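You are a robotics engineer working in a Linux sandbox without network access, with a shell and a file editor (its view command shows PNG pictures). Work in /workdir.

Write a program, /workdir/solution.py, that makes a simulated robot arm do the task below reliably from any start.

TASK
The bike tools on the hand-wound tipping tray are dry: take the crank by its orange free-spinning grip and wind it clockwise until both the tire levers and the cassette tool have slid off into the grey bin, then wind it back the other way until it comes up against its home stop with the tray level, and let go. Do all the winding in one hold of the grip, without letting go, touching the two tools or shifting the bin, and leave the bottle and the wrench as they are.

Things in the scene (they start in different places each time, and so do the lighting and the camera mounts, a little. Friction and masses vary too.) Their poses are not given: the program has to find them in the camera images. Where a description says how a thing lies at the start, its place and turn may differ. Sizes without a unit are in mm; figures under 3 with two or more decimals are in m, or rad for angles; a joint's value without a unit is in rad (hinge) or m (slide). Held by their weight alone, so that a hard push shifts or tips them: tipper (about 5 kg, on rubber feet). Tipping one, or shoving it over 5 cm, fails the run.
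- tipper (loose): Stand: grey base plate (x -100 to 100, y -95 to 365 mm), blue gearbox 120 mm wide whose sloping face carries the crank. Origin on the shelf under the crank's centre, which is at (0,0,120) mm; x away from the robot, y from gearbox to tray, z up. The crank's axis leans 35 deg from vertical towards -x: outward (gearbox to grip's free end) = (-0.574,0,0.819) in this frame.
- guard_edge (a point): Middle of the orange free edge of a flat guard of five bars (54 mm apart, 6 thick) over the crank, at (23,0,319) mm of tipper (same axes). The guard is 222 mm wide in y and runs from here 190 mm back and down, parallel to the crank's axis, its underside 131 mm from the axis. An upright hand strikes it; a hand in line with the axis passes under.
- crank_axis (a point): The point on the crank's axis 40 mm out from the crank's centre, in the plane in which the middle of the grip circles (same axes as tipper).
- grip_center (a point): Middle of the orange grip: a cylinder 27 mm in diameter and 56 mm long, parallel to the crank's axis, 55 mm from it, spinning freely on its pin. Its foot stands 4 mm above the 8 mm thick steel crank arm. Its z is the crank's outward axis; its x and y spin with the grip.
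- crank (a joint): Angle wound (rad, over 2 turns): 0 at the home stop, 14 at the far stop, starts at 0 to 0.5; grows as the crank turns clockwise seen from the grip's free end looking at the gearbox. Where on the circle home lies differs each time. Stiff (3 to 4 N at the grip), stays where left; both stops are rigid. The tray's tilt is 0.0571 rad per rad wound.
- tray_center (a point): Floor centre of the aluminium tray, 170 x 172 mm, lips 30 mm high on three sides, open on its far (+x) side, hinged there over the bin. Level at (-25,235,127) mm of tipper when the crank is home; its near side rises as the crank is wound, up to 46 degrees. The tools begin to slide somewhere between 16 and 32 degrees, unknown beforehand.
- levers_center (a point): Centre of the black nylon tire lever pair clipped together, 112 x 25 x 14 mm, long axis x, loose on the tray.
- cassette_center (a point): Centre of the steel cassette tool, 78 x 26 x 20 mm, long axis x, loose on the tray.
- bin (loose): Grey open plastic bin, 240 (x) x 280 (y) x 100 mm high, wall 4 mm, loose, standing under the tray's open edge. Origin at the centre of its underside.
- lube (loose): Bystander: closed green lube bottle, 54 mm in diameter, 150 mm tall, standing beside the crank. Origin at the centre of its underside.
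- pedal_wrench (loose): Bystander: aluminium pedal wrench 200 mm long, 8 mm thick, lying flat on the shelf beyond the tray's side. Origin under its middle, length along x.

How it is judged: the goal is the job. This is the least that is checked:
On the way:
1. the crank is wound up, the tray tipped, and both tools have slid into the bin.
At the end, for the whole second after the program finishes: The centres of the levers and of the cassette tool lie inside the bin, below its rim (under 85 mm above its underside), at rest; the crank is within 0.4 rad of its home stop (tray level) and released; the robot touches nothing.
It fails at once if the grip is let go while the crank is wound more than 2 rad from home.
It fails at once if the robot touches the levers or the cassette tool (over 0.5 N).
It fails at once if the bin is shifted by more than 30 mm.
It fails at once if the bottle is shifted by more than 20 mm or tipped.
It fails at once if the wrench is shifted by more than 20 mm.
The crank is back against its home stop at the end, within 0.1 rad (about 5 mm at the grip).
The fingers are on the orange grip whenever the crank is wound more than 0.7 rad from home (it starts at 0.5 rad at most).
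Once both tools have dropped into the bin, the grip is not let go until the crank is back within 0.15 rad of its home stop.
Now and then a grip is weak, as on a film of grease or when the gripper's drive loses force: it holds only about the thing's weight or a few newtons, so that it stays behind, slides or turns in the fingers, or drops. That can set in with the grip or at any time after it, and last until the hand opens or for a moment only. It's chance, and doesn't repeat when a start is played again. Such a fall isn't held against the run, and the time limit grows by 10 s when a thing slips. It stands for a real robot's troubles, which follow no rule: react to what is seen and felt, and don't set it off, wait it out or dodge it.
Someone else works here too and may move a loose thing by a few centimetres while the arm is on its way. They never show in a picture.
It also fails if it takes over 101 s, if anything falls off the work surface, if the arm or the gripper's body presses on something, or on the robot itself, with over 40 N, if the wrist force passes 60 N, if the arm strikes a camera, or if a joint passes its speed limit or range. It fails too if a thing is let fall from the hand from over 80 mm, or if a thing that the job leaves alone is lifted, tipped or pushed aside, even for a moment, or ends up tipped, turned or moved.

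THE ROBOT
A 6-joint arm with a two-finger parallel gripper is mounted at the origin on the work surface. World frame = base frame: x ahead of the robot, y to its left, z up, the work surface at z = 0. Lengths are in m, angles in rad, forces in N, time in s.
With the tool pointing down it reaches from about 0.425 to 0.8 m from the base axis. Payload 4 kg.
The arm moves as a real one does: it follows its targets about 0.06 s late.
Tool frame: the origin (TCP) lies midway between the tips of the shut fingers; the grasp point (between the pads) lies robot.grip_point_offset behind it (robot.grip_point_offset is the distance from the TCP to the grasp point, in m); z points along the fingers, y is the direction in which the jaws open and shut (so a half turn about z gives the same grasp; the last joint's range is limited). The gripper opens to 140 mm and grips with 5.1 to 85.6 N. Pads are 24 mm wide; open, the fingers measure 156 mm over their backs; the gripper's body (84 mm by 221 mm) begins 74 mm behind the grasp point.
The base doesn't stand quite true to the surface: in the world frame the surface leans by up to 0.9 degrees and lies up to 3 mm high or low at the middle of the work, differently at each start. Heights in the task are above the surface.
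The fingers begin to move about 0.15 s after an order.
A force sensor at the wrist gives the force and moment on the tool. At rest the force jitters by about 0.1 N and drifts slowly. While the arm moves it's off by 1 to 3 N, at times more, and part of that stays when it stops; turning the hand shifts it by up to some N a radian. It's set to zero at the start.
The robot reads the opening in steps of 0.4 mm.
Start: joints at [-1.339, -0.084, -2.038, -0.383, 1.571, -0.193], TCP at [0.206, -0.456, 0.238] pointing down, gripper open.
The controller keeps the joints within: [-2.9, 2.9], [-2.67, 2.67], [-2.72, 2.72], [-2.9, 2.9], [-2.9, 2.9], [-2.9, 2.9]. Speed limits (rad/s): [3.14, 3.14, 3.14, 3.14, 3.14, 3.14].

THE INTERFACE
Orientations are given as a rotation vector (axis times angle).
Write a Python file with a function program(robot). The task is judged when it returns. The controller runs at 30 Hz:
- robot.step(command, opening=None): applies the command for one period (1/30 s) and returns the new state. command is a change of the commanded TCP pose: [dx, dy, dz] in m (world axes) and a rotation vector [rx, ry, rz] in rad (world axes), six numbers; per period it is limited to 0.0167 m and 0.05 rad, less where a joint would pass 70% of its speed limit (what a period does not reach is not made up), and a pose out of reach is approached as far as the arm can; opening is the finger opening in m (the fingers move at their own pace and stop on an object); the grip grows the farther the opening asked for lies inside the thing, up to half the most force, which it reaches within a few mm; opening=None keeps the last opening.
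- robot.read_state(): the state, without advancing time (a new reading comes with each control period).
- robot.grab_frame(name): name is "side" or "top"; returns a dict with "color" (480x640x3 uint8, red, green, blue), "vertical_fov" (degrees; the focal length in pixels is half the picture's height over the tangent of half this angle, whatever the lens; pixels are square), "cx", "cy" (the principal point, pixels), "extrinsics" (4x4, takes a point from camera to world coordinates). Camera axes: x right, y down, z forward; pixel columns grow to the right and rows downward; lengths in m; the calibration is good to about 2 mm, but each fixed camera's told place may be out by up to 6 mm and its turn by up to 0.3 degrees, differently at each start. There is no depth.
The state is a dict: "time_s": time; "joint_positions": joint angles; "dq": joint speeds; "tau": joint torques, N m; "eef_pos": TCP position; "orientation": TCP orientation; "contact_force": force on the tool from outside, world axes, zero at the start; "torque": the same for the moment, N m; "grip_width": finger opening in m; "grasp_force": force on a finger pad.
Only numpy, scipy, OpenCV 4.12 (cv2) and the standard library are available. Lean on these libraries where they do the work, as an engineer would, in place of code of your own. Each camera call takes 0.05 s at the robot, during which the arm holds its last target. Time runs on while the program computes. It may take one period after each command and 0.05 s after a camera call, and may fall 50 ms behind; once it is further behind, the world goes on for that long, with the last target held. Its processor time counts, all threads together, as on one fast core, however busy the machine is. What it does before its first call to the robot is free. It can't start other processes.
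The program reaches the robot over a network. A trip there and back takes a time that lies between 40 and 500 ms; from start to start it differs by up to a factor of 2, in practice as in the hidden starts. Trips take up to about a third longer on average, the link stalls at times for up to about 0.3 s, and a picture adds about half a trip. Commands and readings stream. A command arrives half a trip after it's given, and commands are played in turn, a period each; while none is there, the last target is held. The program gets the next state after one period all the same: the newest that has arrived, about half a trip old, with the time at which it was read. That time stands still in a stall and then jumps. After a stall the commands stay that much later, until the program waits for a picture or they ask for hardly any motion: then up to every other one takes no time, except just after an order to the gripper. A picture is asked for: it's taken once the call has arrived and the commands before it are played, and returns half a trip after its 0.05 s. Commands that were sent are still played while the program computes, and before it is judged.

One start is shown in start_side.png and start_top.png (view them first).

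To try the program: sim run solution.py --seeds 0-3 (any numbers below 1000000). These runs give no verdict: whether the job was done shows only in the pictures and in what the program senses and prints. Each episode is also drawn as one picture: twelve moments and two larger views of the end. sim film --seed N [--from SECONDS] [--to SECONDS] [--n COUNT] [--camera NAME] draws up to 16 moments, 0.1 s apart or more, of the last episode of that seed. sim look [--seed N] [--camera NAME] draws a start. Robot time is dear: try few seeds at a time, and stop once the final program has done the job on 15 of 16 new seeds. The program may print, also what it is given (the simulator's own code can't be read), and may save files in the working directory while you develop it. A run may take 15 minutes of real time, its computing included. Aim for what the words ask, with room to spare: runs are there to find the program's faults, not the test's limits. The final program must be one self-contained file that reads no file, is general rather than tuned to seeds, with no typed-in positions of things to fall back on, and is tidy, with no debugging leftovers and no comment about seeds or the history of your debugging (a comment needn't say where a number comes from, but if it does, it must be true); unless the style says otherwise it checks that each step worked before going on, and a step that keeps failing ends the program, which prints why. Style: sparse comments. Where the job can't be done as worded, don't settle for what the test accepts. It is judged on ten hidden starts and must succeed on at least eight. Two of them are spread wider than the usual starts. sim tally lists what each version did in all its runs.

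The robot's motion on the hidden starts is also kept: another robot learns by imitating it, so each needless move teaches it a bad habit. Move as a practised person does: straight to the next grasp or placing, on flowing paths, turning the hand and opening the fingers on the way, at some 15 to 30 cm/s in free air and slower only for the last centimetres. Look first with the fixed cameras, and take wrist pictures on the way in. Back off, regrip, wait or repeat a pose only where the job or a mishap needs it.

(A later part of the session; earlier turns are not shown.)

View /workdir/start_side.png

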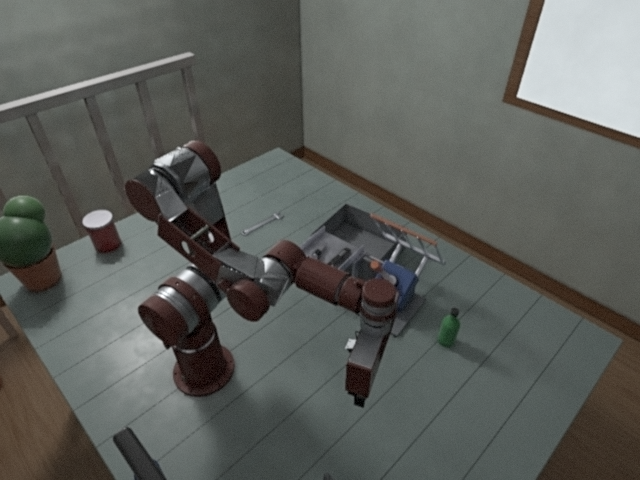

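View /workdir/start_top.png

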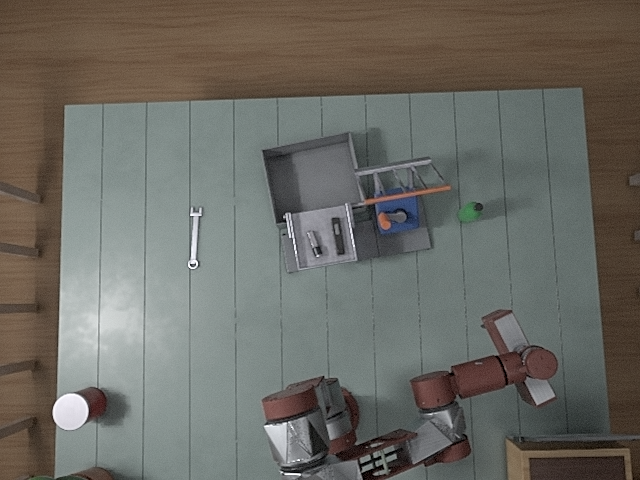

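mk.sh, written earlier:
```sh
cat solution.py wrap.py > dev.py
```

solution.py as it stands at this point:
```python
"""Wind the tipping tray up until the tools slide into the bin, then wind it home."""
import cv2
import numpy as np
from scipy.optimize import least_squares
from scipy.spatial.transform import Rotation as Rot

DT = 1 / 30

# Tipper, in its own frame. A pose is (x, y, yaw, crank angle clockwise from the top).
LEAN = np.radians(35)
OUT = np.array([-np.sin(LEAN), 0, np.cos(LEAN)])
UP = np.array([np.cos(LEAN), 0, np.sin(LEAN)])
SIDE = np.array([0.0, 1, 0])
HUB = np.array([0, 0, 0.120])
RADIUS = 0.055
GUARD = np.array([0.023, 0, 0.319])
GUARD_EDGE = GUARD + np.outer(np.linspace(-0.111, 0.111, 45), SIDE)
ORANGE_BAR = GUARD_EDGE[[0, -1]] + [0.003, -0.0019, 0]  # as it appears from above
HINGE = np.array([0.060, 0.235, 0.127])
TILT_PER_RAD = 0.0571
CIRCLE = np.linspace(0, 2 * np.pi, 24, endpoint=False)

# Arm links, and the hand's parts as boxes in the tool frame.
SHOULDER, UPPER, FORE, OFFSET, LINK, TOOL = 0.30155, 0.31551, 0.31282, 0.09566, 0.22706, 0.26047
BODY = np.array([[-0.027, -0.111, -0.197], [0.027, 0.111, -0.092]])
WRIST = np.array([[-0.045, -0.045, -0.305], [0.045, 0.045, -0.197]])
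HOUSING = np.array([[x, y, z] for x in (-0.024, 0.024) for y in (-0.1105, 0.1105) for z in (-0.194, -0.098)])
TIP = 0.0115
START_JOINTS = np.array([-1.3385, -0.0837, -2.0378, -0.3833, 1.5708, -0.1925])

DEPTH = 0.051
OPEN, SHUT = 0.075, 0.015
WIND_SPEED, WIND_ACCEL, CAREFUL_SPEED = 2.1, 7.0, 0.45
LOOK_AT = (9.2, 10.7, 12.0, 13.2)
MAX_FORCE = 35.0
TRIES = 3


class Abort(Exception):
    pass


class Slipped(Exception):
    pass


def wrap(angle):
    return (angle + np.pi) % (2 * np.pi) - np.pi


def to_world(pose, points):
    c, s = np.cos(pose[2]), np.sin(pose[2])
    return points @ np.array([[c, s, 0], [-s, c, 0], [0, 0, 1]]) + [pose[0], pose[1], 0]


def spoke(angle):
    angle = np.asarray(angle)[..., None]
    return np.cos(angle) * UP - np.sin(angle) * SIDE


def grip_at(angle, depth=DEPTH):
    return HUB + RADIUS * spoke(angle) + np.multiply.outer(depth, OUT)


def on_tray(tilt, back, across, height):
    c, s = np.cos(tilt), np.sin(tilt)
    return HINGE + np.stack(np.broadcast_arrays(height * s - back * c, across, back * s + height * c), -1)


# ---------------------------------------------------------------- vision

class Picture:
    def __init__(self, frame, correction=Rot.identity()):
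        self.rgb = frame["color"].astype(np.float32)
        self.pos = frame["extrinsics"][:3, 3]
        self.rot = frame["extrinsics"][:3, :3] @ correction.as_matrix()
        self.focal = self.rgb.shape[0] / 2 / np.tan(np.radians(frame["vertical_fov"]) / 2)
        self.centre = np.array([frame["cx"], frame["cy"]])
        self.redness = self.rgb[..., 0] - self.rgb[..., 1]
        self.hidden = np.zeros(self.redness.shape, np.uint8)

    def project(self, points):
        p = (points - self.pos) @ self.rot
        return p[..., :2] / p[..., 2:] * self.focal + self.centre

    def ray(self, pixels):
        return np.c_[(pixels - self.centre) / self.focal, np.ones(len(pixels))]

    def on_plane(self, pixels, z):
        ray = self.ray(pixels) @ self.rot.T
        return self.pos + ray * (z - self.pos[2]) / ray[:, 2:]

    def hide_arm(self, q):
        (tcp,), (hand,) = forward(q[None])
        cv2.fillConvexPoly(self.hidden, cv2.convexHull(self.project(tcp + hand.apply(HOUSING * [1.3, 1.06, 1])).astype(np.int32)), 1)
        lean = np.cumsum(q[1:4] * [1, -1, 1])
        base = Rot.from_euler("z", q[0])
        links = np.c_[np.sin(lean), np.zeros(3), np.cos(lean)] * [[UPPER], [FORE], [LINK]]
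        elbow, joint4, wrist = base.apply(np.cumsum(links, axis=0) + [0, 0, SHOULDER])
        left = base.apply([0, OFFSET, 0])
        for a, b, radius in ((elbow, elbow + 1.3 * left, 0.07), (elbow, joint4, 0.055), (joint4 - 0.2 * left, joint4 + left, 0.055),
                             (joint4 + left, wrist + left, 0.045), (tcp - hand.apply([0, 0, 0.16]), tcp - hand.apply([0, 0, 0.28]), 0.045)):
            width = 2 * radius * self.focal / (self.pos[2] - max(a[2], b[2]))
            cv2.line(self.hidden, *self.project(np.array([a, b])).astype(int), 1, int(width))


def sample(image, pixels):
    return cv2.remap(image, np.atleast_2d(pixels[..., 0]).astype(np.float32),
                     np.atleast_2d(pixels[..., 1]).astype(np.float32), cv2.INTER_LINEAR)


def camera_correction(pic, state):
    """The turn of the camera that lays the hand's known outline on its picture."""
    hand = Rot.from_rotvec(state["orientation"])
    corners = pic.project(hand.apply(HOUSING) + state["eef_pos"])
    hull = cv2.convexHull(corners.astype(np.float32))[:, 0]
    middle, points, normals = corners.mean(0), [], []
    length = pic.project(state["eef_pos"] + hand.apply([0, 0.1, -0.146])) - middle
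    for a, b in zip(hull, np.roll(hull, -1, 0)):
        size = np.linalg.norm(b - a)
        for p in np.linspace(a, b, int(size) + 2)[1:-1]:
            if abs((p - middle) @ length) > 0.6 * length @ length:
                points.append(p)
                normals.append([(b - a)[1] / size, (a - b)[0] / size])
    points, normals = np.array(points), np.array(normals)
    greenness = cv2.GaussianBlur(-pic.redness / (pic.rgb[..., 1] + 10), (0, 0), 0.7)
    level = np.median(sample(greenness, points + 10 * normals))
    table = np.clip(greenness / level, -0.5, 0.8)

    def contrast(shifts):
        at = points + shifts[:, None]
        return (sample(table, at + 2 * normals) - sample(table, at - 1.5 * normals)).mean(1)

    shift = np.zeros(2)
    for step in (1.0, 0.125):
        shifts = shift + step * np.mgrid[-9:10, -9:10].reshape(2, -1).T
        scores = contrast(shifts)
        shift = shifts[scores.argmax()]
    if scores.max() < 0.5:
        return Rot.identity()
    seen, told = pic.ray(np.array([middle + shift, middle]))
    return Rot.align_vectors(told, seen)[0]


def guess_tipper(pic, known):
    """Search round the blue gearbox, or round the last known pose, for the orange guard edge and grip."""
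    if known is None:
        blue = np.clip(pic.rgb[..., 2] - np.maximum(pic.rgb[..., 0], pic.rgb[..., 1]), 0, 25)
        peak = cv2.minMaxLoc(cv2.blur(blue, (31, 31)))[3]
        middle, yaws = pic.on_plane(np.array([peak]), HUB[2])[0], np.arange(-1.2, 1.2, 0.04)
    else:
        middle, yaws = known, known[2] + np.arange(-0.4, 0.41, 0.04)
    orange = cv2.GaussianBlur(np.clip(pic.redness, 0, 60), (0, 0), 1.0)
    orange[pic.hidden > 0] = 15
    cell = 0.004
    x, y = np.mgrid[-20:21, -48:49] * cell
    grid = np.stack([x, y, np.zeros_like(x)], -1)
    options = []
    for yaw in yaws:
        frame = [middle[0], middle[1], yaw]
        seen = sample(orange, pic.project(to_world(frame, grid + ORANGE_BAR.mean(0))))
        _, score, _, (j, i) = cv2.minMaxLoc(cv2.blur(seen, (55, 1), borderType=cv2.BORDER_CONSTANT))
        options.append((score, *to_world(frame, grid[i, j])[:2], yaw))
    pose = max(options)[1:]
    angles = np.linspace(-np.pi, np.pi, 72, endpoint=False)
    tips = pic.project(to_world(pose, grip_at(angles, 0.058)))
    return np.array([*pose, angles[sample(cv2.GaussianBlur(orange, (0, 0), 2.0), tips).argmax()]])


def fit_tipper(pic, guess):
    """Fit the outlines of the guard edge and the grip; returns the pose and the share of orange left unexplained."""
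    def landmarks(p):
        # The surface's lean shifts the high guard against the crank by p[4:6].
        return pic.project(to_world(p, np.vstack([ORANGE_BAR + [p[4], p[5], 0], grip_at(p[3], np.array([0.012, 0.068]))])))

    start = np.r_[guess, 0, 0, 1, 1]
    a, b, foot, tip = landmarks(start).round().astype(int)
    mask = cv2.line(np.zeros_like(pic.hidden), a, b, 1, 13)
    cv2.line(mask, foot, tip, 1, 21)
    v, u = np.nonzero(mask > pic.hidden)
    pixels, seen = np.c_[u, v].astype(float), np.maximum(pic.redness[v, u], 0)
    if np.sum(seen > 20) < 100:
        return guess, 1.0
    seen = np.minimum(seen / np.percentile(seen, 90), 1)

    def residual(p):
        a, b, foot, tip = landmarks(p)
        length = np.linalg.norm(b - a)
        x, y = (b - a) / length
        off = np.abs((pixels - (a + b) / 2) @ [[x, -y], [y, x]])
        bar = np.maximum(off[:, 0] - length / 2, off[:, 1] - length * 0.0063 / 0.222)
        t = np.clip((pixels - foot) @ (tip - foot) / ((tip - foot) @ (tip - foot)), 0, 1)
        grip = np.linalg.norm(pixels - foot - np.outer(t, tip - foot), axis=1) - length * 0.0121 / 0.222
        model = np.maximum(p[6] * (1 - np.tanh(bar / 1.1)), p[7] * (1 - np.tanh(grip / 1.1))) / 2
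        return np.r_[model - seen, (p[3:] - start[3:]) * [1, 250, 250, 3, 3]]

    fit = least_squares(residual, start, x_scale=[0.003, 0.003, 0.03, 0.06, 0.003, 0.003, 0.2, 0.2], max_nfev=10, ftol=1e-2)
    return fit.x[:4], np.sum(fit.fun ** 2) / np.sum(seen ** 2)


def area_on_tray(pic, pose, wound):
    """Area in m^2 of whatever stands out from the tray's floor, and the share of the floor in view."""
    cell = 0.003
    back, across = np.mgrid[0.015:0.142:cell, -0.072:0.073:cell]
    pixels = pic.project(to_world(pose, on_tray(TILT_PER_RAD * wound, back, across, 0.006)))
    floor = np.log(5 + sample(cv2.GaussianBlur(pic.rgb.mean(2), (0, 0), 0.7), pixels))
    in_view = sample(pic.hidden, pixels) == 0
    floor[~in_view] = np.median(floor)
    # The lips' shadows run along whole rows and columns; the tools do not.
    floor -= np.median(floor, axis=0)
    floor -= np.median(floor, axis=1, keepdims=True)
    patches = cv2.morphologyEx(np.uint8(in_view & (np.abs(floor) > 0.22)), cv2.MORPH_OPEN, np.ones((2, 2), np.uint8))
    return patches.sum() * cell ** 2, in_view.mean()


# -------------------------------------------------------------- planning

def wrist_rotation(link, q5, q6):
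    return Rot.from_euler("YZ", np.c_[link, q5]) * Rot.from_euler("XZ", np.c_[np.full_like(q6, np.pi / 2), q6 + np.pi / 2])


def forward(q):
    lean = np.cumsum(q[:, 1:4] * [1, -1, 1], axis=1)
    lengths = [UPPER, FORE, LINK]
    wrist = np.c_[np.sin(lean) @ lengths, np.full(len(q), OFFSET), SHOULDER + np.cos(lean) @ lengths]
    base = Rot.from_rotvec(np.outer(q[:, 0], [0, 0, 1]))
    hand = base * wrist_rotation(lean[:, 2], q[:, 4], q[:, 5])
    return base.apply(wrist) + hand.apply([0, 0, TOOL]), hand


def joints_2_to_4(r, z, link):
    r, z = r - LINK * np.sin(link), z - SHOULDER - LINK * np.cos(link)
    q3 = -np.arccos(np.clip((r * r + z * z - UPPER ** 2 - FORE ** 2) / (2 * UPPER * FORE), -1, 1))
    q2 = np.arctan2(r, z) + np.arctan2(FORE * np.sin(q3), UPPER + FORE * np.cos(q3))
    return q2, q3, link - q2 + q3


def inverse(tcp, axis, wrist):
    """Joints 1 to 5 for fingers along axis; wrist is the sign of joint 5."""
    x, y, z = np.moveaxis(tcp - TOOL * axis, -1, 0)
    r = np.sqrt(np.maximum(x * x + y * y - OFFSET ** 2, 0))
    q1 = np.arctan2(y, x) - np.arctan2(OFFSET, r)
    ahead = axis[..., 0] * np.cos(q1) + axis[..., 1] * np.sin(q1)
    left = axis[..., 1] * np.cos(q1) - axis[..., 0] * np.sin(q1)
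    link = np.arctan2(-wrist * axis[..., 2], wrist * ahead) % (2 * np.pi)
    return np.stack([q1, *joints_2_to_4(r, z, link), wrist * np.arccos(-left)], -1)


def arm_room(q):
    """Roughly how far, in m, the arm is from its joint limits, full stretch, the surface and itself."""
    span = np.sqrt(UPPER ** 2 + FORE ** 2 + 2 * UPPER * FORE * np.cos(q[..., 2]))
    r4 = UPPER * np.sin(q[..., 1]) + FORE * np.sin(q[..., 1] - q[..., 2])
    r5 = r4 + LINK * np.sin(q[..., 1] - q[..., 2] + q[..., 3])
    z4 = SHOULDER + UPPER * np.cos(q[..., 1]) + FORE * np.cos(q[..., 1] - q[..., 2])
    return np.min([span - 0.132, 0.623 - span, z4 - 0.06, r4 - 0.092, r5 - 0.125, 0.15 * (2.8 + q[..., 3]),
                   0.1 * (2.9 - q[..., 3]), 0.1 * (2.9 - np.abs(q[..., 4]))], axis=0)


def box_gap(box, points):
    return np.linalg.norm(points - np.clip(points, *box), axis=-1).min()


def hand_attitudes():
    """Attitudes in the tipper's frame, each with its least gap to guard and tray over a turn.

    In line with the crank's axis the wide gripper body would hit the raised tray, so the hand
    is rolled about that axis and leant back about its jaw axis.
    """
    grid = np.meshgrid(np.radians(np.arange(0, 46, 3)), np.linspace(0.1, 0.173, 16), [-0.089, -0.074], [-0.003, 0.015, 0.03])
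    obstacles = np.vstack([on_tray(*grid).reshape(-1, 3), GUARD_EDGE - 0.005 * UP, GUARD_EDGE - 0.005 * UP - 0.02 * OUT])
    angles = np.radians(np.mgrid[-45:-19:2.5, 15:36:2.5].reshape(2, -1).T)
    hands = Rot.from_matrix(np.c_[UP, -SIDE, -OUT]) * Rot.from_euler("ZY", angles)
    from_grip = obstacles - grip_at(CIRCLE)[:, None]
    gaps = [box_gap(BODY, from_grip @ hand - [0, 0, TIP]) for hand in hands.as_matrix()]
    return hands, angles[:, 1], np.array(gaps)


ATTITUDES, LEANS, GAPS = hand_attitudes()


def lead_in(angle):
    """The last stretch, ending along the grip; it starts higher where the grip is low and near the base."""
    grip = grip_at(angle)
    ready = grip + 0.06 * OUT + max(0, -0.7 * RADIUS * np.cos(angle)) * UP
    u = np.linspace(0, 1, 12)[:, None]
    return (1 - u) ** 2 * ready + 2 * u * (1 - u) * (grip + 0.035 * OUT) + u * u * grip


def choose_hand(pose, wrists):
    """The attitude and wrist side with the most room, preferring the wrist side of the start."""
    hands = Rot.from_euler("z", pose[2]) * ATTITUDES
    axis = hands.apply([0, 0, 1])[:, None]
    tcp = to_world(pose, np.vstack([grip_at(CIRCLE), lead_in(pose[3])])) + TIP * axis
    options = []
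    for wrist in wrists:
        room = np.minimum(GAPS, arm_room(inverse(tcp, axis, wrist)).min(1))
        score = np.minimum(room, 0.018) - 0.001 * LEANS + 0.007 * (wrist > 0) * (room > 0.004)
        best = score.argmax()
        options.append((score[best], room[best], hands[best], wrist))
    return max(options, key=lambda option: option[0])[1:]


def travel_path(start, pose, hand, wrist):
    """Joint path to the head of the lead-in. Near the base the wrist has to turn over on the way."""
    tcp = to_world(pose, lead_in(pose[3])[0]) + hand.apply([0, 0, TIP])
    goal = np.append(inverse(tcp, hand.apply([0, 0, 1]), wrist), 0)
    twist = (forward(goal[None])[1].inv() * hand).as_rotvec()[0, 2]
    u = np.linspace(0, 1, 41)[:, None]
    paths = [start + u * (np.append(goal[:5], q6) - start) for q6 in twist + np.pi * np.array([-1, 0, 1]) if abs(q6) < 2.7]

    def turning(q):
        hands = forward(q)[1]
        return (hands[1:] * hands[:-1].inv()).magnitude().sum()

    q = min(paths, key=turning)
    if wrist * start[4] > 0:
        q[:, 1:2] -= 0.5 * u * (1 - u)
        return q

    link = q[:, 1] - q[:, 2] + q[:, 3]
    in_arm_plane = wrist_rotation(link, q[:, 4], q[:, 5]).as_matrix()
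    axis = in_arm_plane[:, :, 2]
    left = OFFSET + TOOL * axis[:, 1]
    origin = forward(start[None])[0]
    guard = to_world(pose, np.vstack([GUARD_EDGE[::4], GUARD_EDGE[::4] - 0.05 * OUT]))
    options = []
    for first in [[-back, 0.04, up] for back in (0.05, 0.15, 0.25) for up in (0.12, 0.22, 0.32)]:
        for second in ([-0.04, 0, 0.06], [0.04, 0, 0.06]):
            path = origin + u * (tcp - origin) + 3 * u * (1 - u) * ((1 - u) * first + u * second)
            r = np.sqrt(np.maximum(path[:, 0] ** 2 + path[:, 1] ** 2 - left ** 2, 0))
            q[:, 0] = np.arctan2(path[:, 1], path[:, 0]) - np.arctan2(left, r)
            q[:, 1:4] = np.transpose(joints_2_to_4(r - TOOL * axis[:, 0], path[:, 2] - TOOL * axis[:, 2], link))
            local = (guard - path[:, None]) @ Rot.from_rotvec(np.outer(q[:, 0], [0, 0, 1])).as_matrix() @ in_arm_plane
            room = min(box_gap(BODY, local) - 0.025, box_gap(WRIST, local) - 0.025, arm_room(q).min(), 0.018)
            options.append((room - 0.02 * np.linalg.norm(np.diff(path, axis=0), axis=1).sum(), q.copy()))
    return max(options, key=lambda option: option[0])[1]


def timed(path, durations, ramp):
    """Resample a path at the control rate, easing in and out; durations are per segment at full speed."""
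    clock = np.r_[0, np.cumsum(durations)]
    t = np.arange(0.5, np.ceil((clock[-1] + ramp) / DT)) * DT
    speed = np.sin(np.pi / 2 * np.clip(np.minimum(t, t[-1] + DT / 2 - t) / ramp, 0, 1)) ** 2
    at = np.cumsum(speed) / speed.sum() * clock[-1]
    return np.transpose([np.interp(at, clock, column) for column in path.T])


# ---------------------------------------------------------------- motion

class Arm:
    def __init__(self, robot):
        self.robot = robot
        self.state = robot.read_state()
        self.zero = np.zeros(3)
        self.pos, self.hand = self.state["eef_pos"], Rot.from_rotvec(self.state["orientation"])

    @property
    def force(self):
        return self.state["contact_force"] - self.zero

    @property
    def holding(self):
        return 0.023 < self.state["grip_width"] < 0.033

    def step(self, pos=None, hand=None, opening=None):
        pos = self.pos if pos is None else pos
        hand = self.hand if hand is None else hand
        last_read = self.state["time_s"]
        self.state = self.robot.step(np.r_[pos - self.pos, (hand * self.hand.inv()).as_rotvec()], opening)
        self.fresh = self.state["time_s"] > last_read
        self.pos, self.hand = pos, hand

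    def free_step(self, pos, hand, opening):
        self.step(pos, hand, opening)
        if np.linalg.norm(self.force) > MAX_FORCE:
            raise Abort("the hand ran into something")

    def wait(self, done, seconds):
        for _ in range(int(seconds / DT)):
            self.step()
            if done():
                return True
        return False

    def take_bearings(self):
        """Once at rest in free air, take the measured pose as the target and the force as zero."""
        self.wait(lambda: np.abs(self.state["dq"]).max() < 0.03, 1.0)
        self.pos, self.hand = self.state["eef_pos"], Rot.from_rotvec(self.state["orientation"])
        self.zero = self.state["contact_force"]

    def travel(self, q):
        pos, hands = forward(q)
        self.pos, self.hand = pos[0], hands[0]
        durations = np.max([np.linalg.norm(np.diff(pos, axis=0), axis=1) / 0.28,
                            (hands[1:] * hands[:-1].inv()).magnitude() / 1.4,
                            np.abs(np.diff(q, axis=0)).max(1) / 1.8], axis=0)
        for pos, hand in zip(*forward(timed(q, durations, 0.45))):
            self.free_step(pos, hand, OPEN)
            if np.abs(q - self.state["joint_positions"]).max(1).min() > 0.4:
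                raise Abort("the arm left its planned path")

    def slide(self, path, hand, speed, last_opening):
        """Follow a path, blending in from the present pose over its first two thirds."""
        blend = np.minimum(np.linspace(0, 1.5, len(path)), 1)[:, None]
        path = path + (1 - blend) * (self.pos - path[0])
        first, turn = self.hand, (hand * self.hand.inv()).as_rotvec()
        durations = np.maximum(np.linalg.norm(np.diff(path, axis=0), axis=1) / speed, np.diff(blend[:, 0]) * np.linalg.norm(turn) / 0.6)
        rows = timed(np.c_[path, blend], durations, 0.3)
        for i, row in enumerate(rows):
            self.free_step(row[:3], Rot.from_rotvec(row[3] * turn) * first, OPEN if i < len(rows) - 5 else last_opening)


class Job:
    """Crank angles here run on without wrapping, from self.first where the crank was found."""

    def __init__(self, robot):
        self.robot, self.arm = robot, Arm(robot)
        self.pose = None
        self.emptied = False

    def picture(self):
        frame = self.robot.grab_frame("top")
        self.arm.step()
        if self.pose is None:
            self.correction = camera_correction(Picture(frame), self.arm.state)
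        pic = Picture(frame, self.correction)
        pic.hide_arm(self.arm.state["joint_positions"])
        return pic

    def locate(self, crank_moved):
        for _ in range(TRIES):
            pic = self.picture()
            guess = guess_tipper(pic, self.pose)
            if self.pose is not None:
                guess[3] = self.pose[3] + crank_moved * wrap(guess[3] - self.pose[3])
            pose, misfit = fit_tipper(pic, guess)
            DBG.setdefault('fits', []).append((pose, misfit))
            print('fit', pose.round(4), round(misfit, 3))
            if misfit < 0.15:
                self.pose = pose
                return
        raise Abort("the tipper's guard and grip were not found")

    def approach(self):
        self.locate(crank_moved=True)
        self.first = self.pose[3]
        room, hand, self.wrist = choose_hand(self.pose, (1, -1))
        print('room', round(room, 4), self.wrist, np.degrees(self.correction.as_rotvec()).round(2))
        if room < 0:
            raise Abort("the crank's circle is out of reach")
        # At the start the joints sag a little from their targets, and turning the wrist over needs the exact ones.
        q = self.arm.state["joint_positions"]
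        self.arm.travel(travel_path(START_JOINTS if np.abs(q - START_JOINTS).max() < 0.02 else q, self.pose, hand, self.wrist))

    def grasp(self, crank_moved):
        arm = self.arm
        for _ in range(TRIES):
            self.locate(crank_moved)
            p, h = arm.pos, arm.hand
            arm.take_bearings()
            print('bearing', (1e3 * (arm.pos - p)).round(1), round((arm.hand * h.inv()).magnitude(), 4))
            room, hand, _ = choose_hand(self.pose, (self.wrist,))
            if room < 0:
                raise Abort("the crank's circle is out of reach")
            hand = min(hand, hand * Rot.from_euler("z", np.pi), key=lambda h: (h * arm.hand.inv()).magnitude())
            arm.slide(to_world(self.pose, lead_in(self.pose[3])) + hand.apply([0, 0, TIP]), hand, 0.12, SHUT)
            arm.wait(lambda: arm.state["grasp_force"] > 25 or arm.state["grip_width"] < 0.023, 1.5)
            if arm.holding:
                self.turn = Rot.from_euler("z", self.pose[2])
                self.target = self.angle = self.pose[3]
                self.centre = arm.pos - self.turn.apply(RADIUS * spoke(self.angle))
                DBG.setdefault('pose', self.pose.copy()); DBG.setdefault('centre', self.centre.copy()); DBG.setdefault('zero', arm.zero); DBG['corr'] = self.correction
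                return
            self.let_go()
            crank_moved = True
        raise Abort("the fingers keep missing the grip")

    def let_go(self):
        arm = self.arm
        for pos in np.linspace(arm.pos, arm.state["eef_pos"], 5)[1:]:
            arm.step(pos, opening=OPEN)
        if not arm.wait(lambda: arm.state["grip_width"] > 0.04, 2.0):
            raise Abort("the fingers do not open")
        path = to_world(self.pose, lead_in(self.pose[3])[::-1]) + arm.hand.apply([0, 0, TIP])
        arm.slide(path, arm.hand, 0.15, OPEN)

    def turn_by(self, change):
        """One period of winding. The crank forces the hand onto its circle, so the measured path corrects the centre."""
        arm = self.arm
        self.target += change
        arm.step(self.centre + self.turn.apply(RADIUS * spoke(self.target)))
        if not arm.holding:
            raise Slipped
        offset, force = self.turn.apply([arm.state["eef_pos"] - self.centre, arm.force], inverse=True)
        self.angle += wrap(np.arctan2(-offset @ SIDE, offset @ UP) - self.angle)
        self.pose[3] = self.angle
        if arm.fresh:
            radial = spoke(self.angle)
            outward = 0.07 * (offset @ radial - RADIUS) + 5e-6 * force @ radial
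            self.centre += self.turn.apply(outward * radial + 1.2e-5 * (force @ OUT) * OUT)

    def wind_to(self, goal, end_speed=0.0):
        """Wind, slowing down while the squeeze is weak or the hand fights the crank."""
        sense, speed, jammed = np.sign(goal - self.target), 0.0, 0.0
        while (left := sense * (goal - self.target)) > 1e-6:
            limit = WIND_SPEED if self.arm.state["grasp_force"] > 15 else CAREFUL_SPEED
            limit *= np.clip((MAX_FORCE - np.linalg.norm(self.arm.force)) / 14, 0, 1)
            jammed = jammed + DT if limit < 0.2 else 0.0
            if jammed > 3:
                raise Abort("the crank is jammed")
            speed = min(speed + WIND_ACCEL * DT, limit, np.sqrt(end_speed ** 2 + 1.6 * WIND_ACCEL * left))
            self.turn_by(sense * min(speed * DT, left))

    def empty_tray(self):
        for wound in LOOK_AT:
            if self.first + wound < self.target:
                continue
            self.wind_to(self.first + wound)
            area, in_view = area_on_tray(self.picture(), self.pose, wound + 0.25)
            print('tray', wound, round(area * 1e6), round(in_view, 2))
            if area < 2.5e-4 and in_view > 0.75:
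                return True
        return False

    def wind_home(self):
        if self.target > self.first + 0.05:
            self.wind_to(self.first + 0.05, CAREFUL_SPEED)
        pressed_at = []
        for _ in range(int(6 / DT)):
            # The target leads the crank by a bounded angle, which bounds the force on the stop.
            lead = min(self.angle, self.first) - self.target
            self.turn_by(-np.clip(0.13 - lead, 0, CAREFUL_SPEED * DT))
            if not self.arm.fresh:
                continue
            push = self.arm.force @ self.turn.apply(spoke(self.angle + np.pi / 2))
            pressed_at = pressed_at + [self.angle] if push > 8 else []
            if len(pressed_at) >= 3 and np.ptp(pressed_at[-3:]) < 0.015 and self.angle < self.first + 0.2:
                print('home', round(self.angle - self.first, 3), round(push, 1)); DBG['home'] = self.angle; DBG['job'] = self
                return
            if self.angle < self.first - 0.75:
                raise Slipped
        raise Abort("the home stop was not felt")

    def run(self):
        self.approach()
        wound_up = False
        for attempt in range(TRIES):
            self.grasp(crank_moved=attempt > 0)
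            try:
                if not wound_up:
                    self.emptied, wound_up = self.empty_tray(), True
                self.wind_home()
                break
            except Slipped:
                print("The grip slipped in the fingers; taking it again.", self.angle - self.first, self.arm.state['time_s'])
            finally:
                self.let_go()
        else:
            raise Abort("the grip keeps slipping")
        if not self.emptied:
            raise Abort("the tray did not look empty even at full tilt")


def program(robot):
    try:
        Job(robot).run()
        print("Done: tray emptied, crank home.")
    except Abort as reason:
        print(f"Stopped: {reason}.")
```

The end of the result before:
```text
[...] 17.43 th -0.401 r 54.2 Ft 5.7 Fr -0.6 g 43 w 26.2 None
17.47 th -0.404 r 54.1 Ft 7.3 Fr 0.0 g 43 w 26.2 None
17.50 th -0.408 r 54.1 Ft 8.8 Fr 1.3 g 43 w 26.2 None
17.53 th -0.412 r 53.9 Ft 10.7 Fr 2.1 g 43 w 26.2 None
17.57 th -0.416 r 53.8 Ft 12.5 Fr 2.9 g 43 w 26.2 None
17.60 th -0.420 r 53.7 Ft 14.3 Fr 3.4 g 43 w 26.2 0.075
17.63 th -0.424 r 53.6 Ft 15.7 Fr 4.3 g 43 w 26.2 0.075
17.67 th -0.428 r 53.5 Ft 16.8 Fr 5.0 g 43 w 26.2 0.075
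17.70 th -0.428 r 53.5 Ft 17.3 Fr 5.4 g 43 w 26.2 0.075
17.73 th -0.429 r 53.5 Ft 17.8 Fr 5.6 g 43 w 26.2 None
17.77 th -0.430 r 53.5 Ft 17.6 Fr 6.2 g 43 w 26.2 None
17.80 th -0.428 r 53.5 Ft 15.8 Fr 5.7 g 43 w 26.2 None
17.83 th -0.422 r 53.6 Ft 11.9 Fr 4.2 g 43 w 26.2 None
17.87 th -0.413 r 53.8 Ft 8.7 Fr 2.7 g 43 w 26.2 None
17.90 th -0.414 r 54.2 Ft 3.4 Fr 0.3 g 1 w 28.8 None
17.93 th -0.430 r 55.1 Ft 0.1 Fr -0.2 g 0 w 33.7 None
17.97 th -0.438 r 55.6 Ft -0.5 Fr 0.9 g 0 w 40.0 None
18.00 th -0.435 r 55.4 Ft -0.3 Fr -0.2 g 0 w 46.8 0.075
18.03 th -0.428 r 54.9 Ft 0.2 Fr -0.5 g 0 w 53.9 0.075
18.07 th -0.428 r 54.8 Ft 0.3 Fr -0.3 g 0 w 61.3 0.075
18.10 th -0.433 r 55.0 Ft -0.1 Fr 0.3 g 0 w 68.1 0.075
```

```bash
cd /workdir; python - <<'E'
s=open('solution.py').read()
def rep(a,b):
    global s
    assert s.count(a)==1,a
    s=s.replace(a,b)
rep("WIND_SPEED, WIND_ACCEL, CAREFUL_SPEED = 2.1, 7.0, 0.45","WIND_SPEED, WEAK_GRIP_SPEED, HOMING_SPEED, WIND_ACCEL = 2.0, 0.6, 0.32, 7.0")
rep("> 15 else CAREFUL_SPEED","> 15 else WEAK_GRIP_SPEED")
s=s.replace("CAREFUL_SPEED","HOMING_SPEED")
rep("""        for _ in range(int(6 / DT)):""","""        for t in np.arange(0, 6, DT):""")
rep("0.13 - lead","0.085 + 0.01 * t - lead")
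rep("push > 8 else","push > 7 else")
open('solution.py','w').write(s)
E
sh mk.sh; sim run dev.py --seeds 20-27 | tee out.txt | grep -v drawn; python pl.py $(grep -oP 'tag \K\d+' out.txt | tr '\n' ,)
```

View /workdir/z.png

```text
seed 20: ran (21.92 s)
  peaks (forces smoothed over 0.04 s; joint_speed as a share of its limit): {'wrist_N': 15.85, 'joint_speed': 0.49}
  printed:
    fit [ 0.4307 -0.1991 -0.2569 -0.0885] 0.016
    room 0.018 -1 [ 0.11 -0.3   0.03]
    fit [ 0.4306 -0.1991 -0.2567 -0.0869] 0.017
    bearing [ 0.5 -1.6 -0.1] 0.0045
    tray 9.2 3825 1.0
    tray 10.7 0 1.0
    home -0.306 9.1
    Done: tray emptied, crank home.
    END angle-home 0.085 shift mm [-0.2  0.2] 0.017
    tag 333816
seed 21: ran (19.36 s)
  peaks (forces smoothed over 0.04 s; joint_speed as a share of its limit): {'wrist_N': 13.03, 'joint_speed': 0.47}
  printed:
    fit [ 0.5087 -0.0313 -0.4408  1.6703] 0.026
    room 0.018 -1 [-0.07  0.2  -0.02]
    fit [ 0.5088 -0.0311 -0.441   1.6668] 0.026
    bearing [-0.1  0.2 -0.5] 0.0005
    tray 9.2 0 1.0
    home -0.429 9.5
    Done: tray emptied, crank home.
    END angle-home 0.112 shift mm [1.4 0.4] 0.033
    tag 370973
seed 22: ran (20.12 s)
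  peaks (forces smoothed over 0.04 s; joint_speed as a share of its limit): {'wrist_N': 23.84, 'joint_speed': 0.37}
  printed:
    fit [ 0.5668 -0.1615  0.0722  2.2019] 0.016
    room 0.018 1 [ 0.18 -0.13 -0.04]
    fit [ 0.5679 -0.1599  0.0717  2.1873] 0.018
    bearing [ 0.4 -0.8 -0.1] 0.0015
    tray 9.2 2313 1.0
    tray 10.7 0 1.0
    home -0.306 11.0
    Done: tray emptied, crank home.
    END angle-home 0.016 shift mm [-0.3 -1. ] 0.019
    tag 331277
seed 23: ran (19.82 s, 0.05 s of it while the program computed)
  peaks (forces smoothed over 0.04 s; joint_speed as a share of its limit): {'wrist_N': 14.12, 'joint_speed': 0.47}
  printed:
    fit [ 0.5123 -0.1777 -0.4122  0.0517] 0.016
    room 0.018 -1 [ 0.21 -0.16 -0.04]
    fit [ 0.5123 -0.1778 -0.4124  0.0496] 0.017
    bearing [ 0.7 -0.7  0.6] 0.0033
    tray 9.2 0 1.0
    home -0.31 8.6
    Done: tray emptied, crank home.
    END angle-home 0.078 shift mm [-0.2  0.3] 0.015
    tag 330359
seed 24: ran (18.35 s)
  peaks (forces smoothed over 0.04 s; joint_speed as a share of its limit): {'wrist_N': 18.57, 'joint_speed': 0.3}
  printed:
    fit [ 0.5542 -0.0744  0.2408  0.331 ] 0.015
    room 0.018 1 [ 0.27  0.29 -0.16]
    fit [ 0.5539 -0.0746  0.2406  0.3298] 0.015
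    bearing [ 0.2 -0.3 -0. ] 0.0012
    tray 9.2 0 1.0
    home -0.411 10.0
    Done: tray emptied, crank home.
    END angle-home 0.025 shift mm [-0.7  0.6] 0.014
    tag 322800
seed 25: ran (16.99 s)
  peaks (forces smoothed over 0.04 s; joint_speed as a share of its limit): {'wrist_N': 26.65, 'joint_speed': 0.4}
  printed:
    fit [ 0.5162 -0.2959 -0.0303  2.4548] 0.024
    room 0.018 1 [ 0.15 -0.02 -0.05]
    fit [ 0.5166 -0.2956 -0.03    2.4535] 0.028
    bearing [-0.  -1.   0.3] 0.002
    tray 9.2 0 1.0
    home -0.117 11.4
    Done: tray emptied, crank home.
    END angle-home 0.012 shift mm [ 0.4 -0.8] 0.021
    tag 343696
seed 26: ran (18.93 s)
  peaks (forces smoothed over 0.04 s; joint_speed as a share of its limit): {'wrist_N': 15.85, 'joint_speed': 0.5}
  printed:
    fit [ 0.4949 -0.1826  0.0285 -1.1165] 0.015
    room 0.0155 -1 [ 0.38  0.12 -0.15]
    fit [ 0.495  -0.1829  0.0319 -1.1175] 0.018
    bearing [ 0.1 -0.2 -0.7] 0.0021
    tray 9.2 0 1.0
    home -0.146 11.3
    Done: tray emptied, crank home.
    END angle-home 0.049 shift mm [0.2 0. ] 0.018
    tag 357337
seed 27: ran (22.5 s, 0.09 s of it while the program computed)
  peaks (forces smoothed over 0.04 s; joint_speed as a share of its limit): {'wrist_N': 19.82, 'joint_speed': 0.52}
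  printed:
    fit [ 0.4498 -0.163  -0.3028 -2.409 ] 0.025
    room 0.018 -1 [-0.1  -0.21  0.08]
    fit [ 0.4499 -0.1634 -0.3032 -2.3852] 0.025
    bearing [ 0.1 -0.2 -0.6] 0.0011
    tray 9.2 3366 1.0
    tray 10.7 0 1.0
    home -0.46 9.9
    Done: tray emptied, crank home.
    END angle-home 0.007 shift mm [-0.4 -0.4] 0.024
    tag 311226
8 run
```

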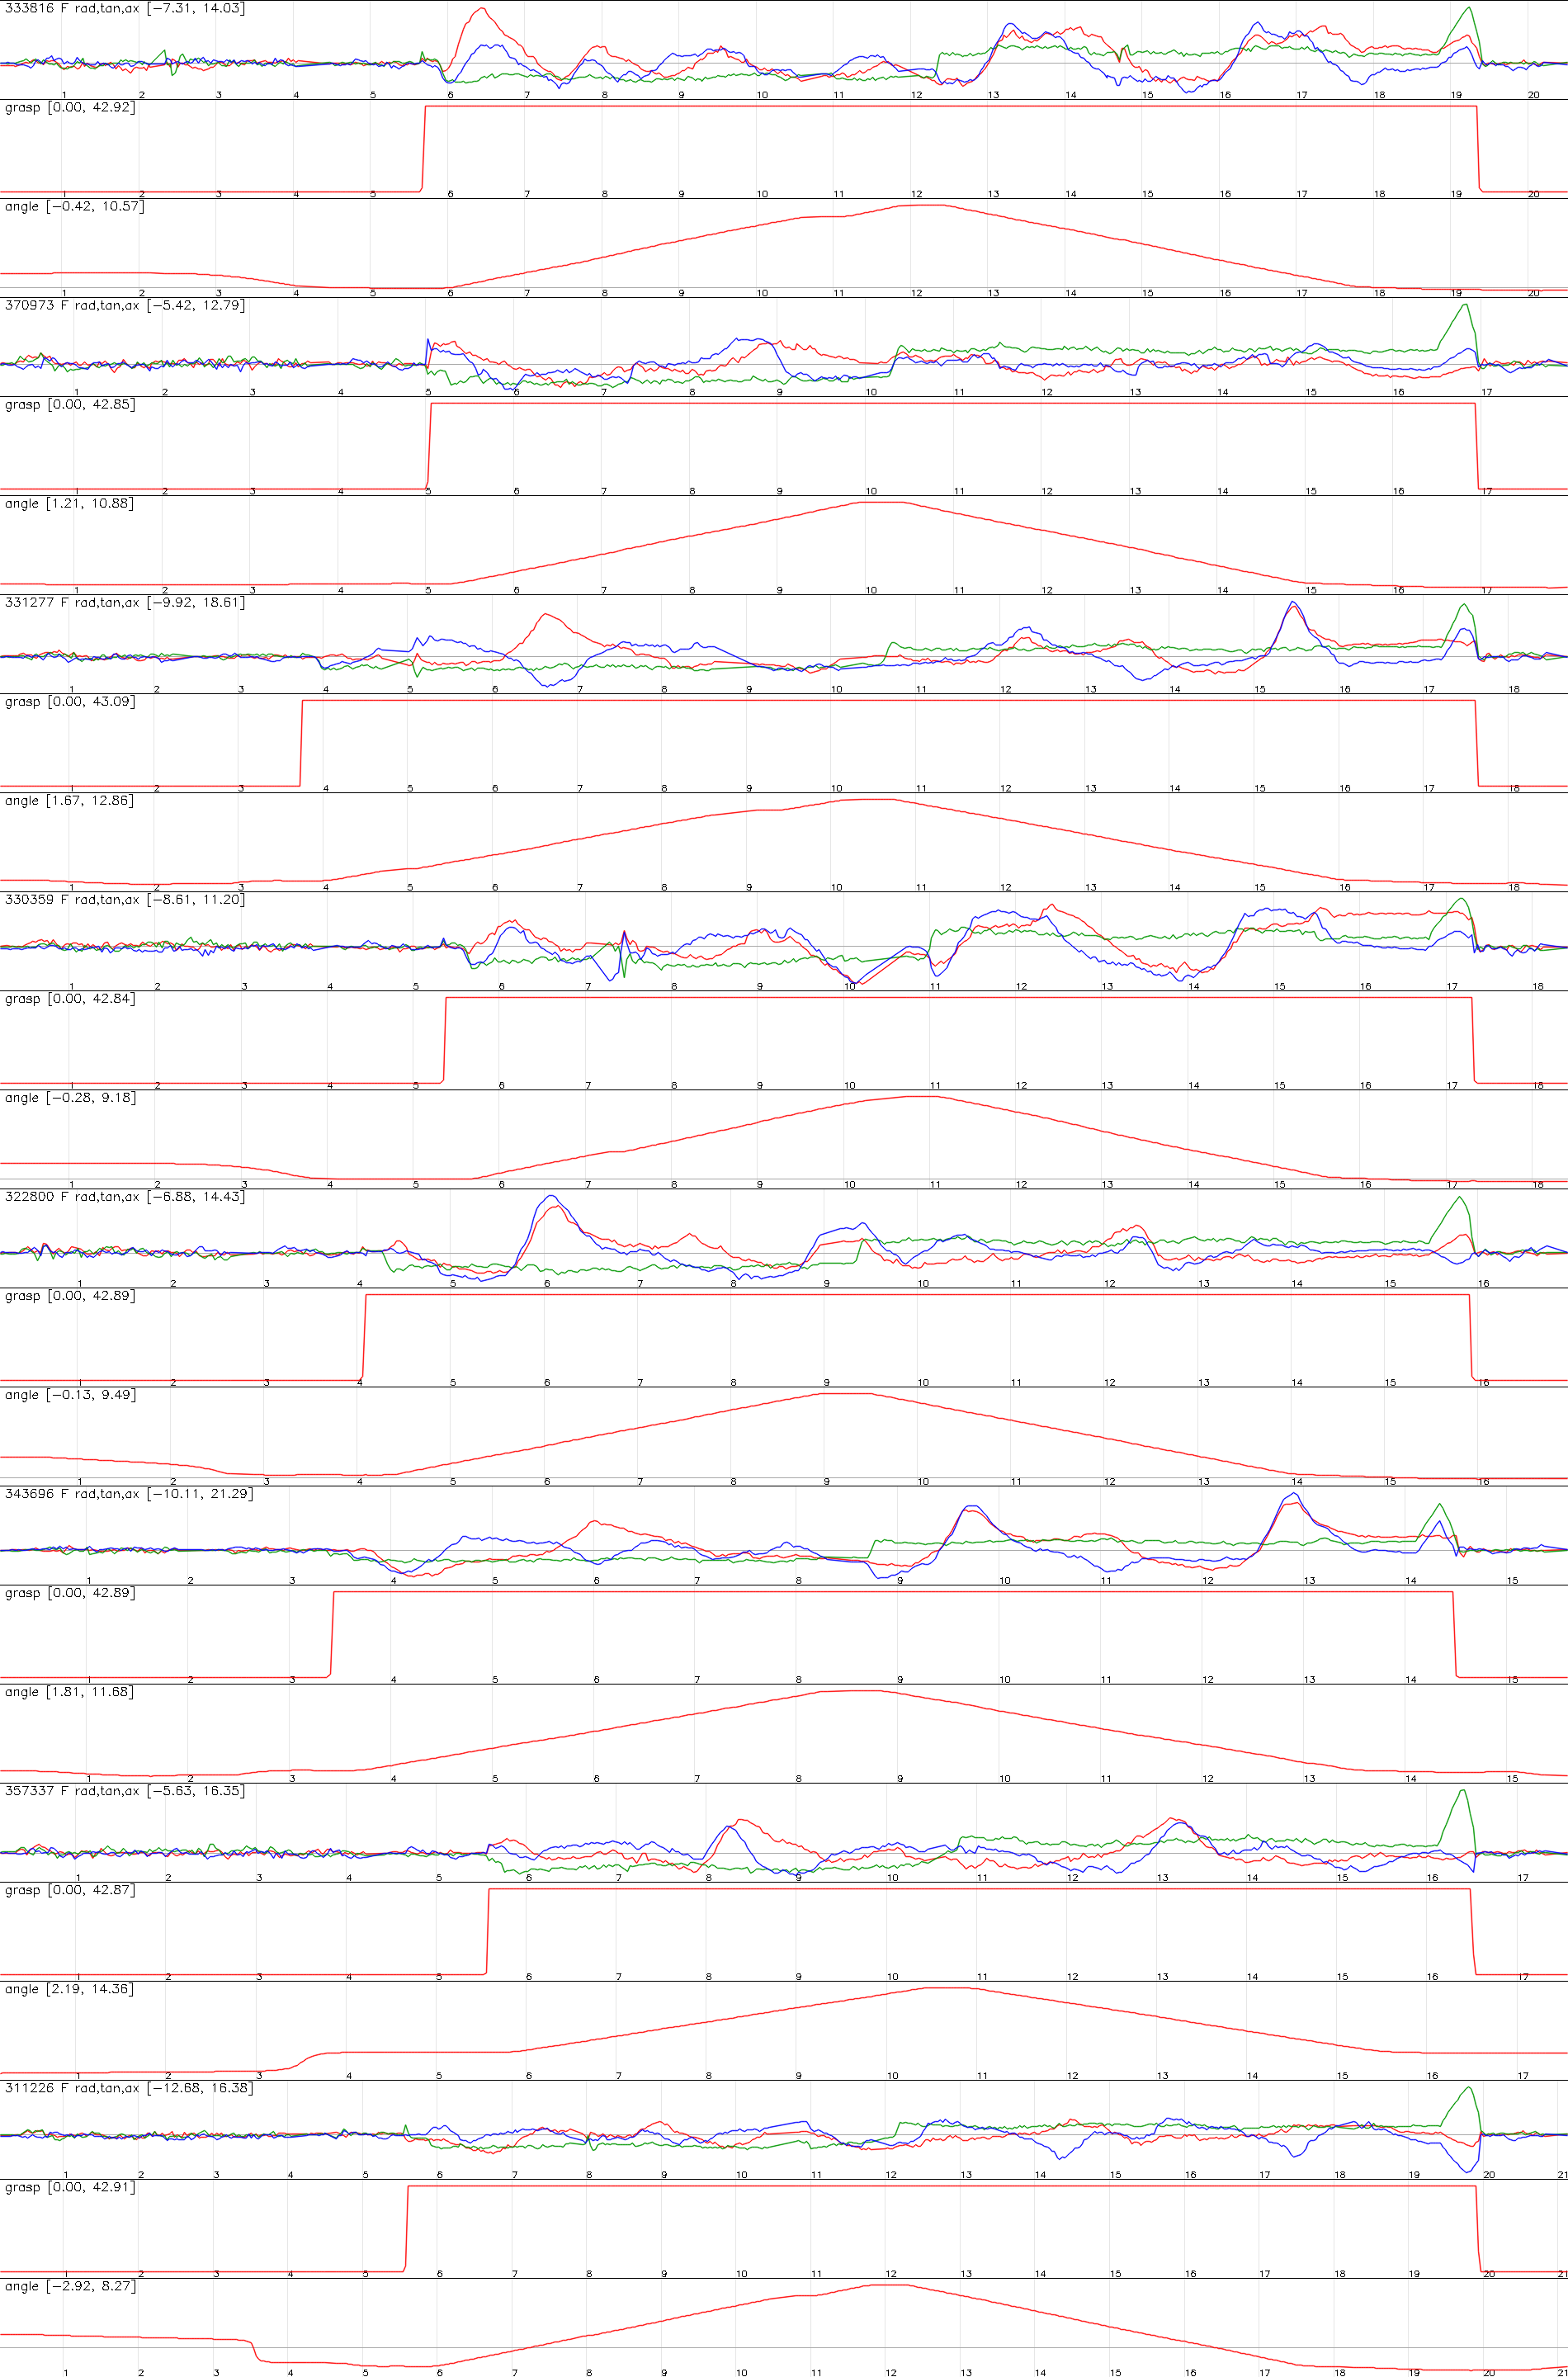

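```bash
cd /workdir; cat > a4.py <<'E'
from solution import *
import pickle,sys
for tag in sys.argv[1:]:
  log,pics,D=pickle.load(open(f'data/r{tag}.pkl','rb'));B=Rot.from_euler('z',D['pose'][2]).apply(np.array([UP,-SIDE,OUT]))
  k=[i for i,l in enumerate(log) if l[2]['grasp_force']>1];g=lambda n:np.array([l[2][n] for l in log])
  X=(g('eef_pos')-D['centre'])@B.T;Y=X[k[5]:k[-20]];o=least_squares(lambda p:np.hypot(Y[:,0]-p[0],Y[:,1]-p[1])-p[2],[0,0,.055]);X=X-[*o.x[:2],0]
  th=np.arctan2(X[:,1],X[:,0]);F=(g('contact_force')-D['zero'])@B.T;Ft=F[:,1]*np.cos(th)-F[:,0]*np.sin(th);Fr=F[:,0]*np.cos(th)+F[:,1]*np.sin(th)
  on=[i for i in range(k[-30],k[-1]) if Ft[i]<5 and i<k[-30]+Ft[k[-30]:k[-1]].argmax()][-1]
  P=[]
  for i,n,f in (pics[1],pics[-1]):
    pic=Picture(f,D['corr']);pic.hide_arm(log[min(i,len(log)-1)][2]['joint_positions']);P.append(fit_tipper(pic,guess_tipper(pic,D['pose']))[0])
  gp=[Rot.from_euler('z',-p[2]).apply(to_world(p,grip_at(p[3]))-to_world(P[0],HUB)) for p in P]
  d=gp[1]-gp[0];dv=np.array([d@UP,-d[1]]);dk=X[on,:2]-X[k[0]-1,:2];t=np.array([-np.sin(th[on]),np.cos(th[on])])
  print(tag,'circle',(o.x*1e3).round(1),'kin',round(wrap(th[on]-th[k[0]-1]),3),'vis',round(wrap(P[1][3]-P[0][3]),3),'tangential diff mm',round((dv-dk)@t*1e3,1),'minFt at release',Ft[k[-1]-4:k[-1]+25].min().round(1),'mean Fr',Fr[k].mean().round(1))
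E
python a4.py $(grep -oP 'tag \K\d+' out.txt); cat > ov4.py <<'E'
from solution import *
import pickle,sys
rows=[]
for tag in sys.argv[1:]:
  log,pics,D=pickle.load(open(f'data/r{tag}.pkl','rb'));p=D['pose'];T=[]
  for i,n,f in (pics[0],pics[-1]):
    c=Picture(f,D['corr']);x,y=np.mgrid[.33:-.2:-.0015,.42:-.15:-.0015];T.append(sample(c.rgb,c.project(to_world(p,np.stack([x,y,0*x+.13],-1)))).astype('u1')[...,::-1])
  rows.append(np.vstack(T))
cv2.imwrite('z.png',np.vstack([np.hstack(rows[k:k+4]) for k in range(0,len(rows),4)]))
E
python ov4.py $(grep -oP 'tag \K\d+' out.txt)
```

View /workdir/z.png

```text
333816 circle [ 0.4  4.7 54.9] kin -0.168 vis -0.223 tangential diff mm -3.1 minFt at release -0.9 mean Fr 1.7
370973 circle [ 0.5  1.9 54.9] kin -0.424 vis -0.313 tangential diff mm 4.1 minFt at release -1.0 mean Fr -0.2
331277 circle [ 0.7 -0.8 54.9] kin -0.284 vis -0.273 tangential diff mm 0.7 minFt at release -1.0 mean Fr 1.4
330359 circle [-1.3  3.7 54.9] kin -0.214 vis -0.228 tangential diff mm -0.8 minFt at release -1.0 mean Fr 1.7
322800 circle [ 0.4 -0.6 55. ] kin -0.41 vis -0.384 tangential diff mm 0.6 minFt at release -0.9 mean Fr 0.2
343696 circle [ 2.2  1.2 54.9] kin -0.145 vis -0.103 tangential diff mm 1.6 minFt at release -0.5 mean Fr 1.4
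357337 circle [ 0.8 -0.8 55. ] kin -0.124 vis -0.097 tangential diff mm 1.6 minFt at release -0.9 mean Fr -0.1
311226 circle [ 0.2  1.7 55.1] kin -0.498 vis -0.479 tangential diff mm 1.2 minFt at release -0.0 mean Fr -0.4
```

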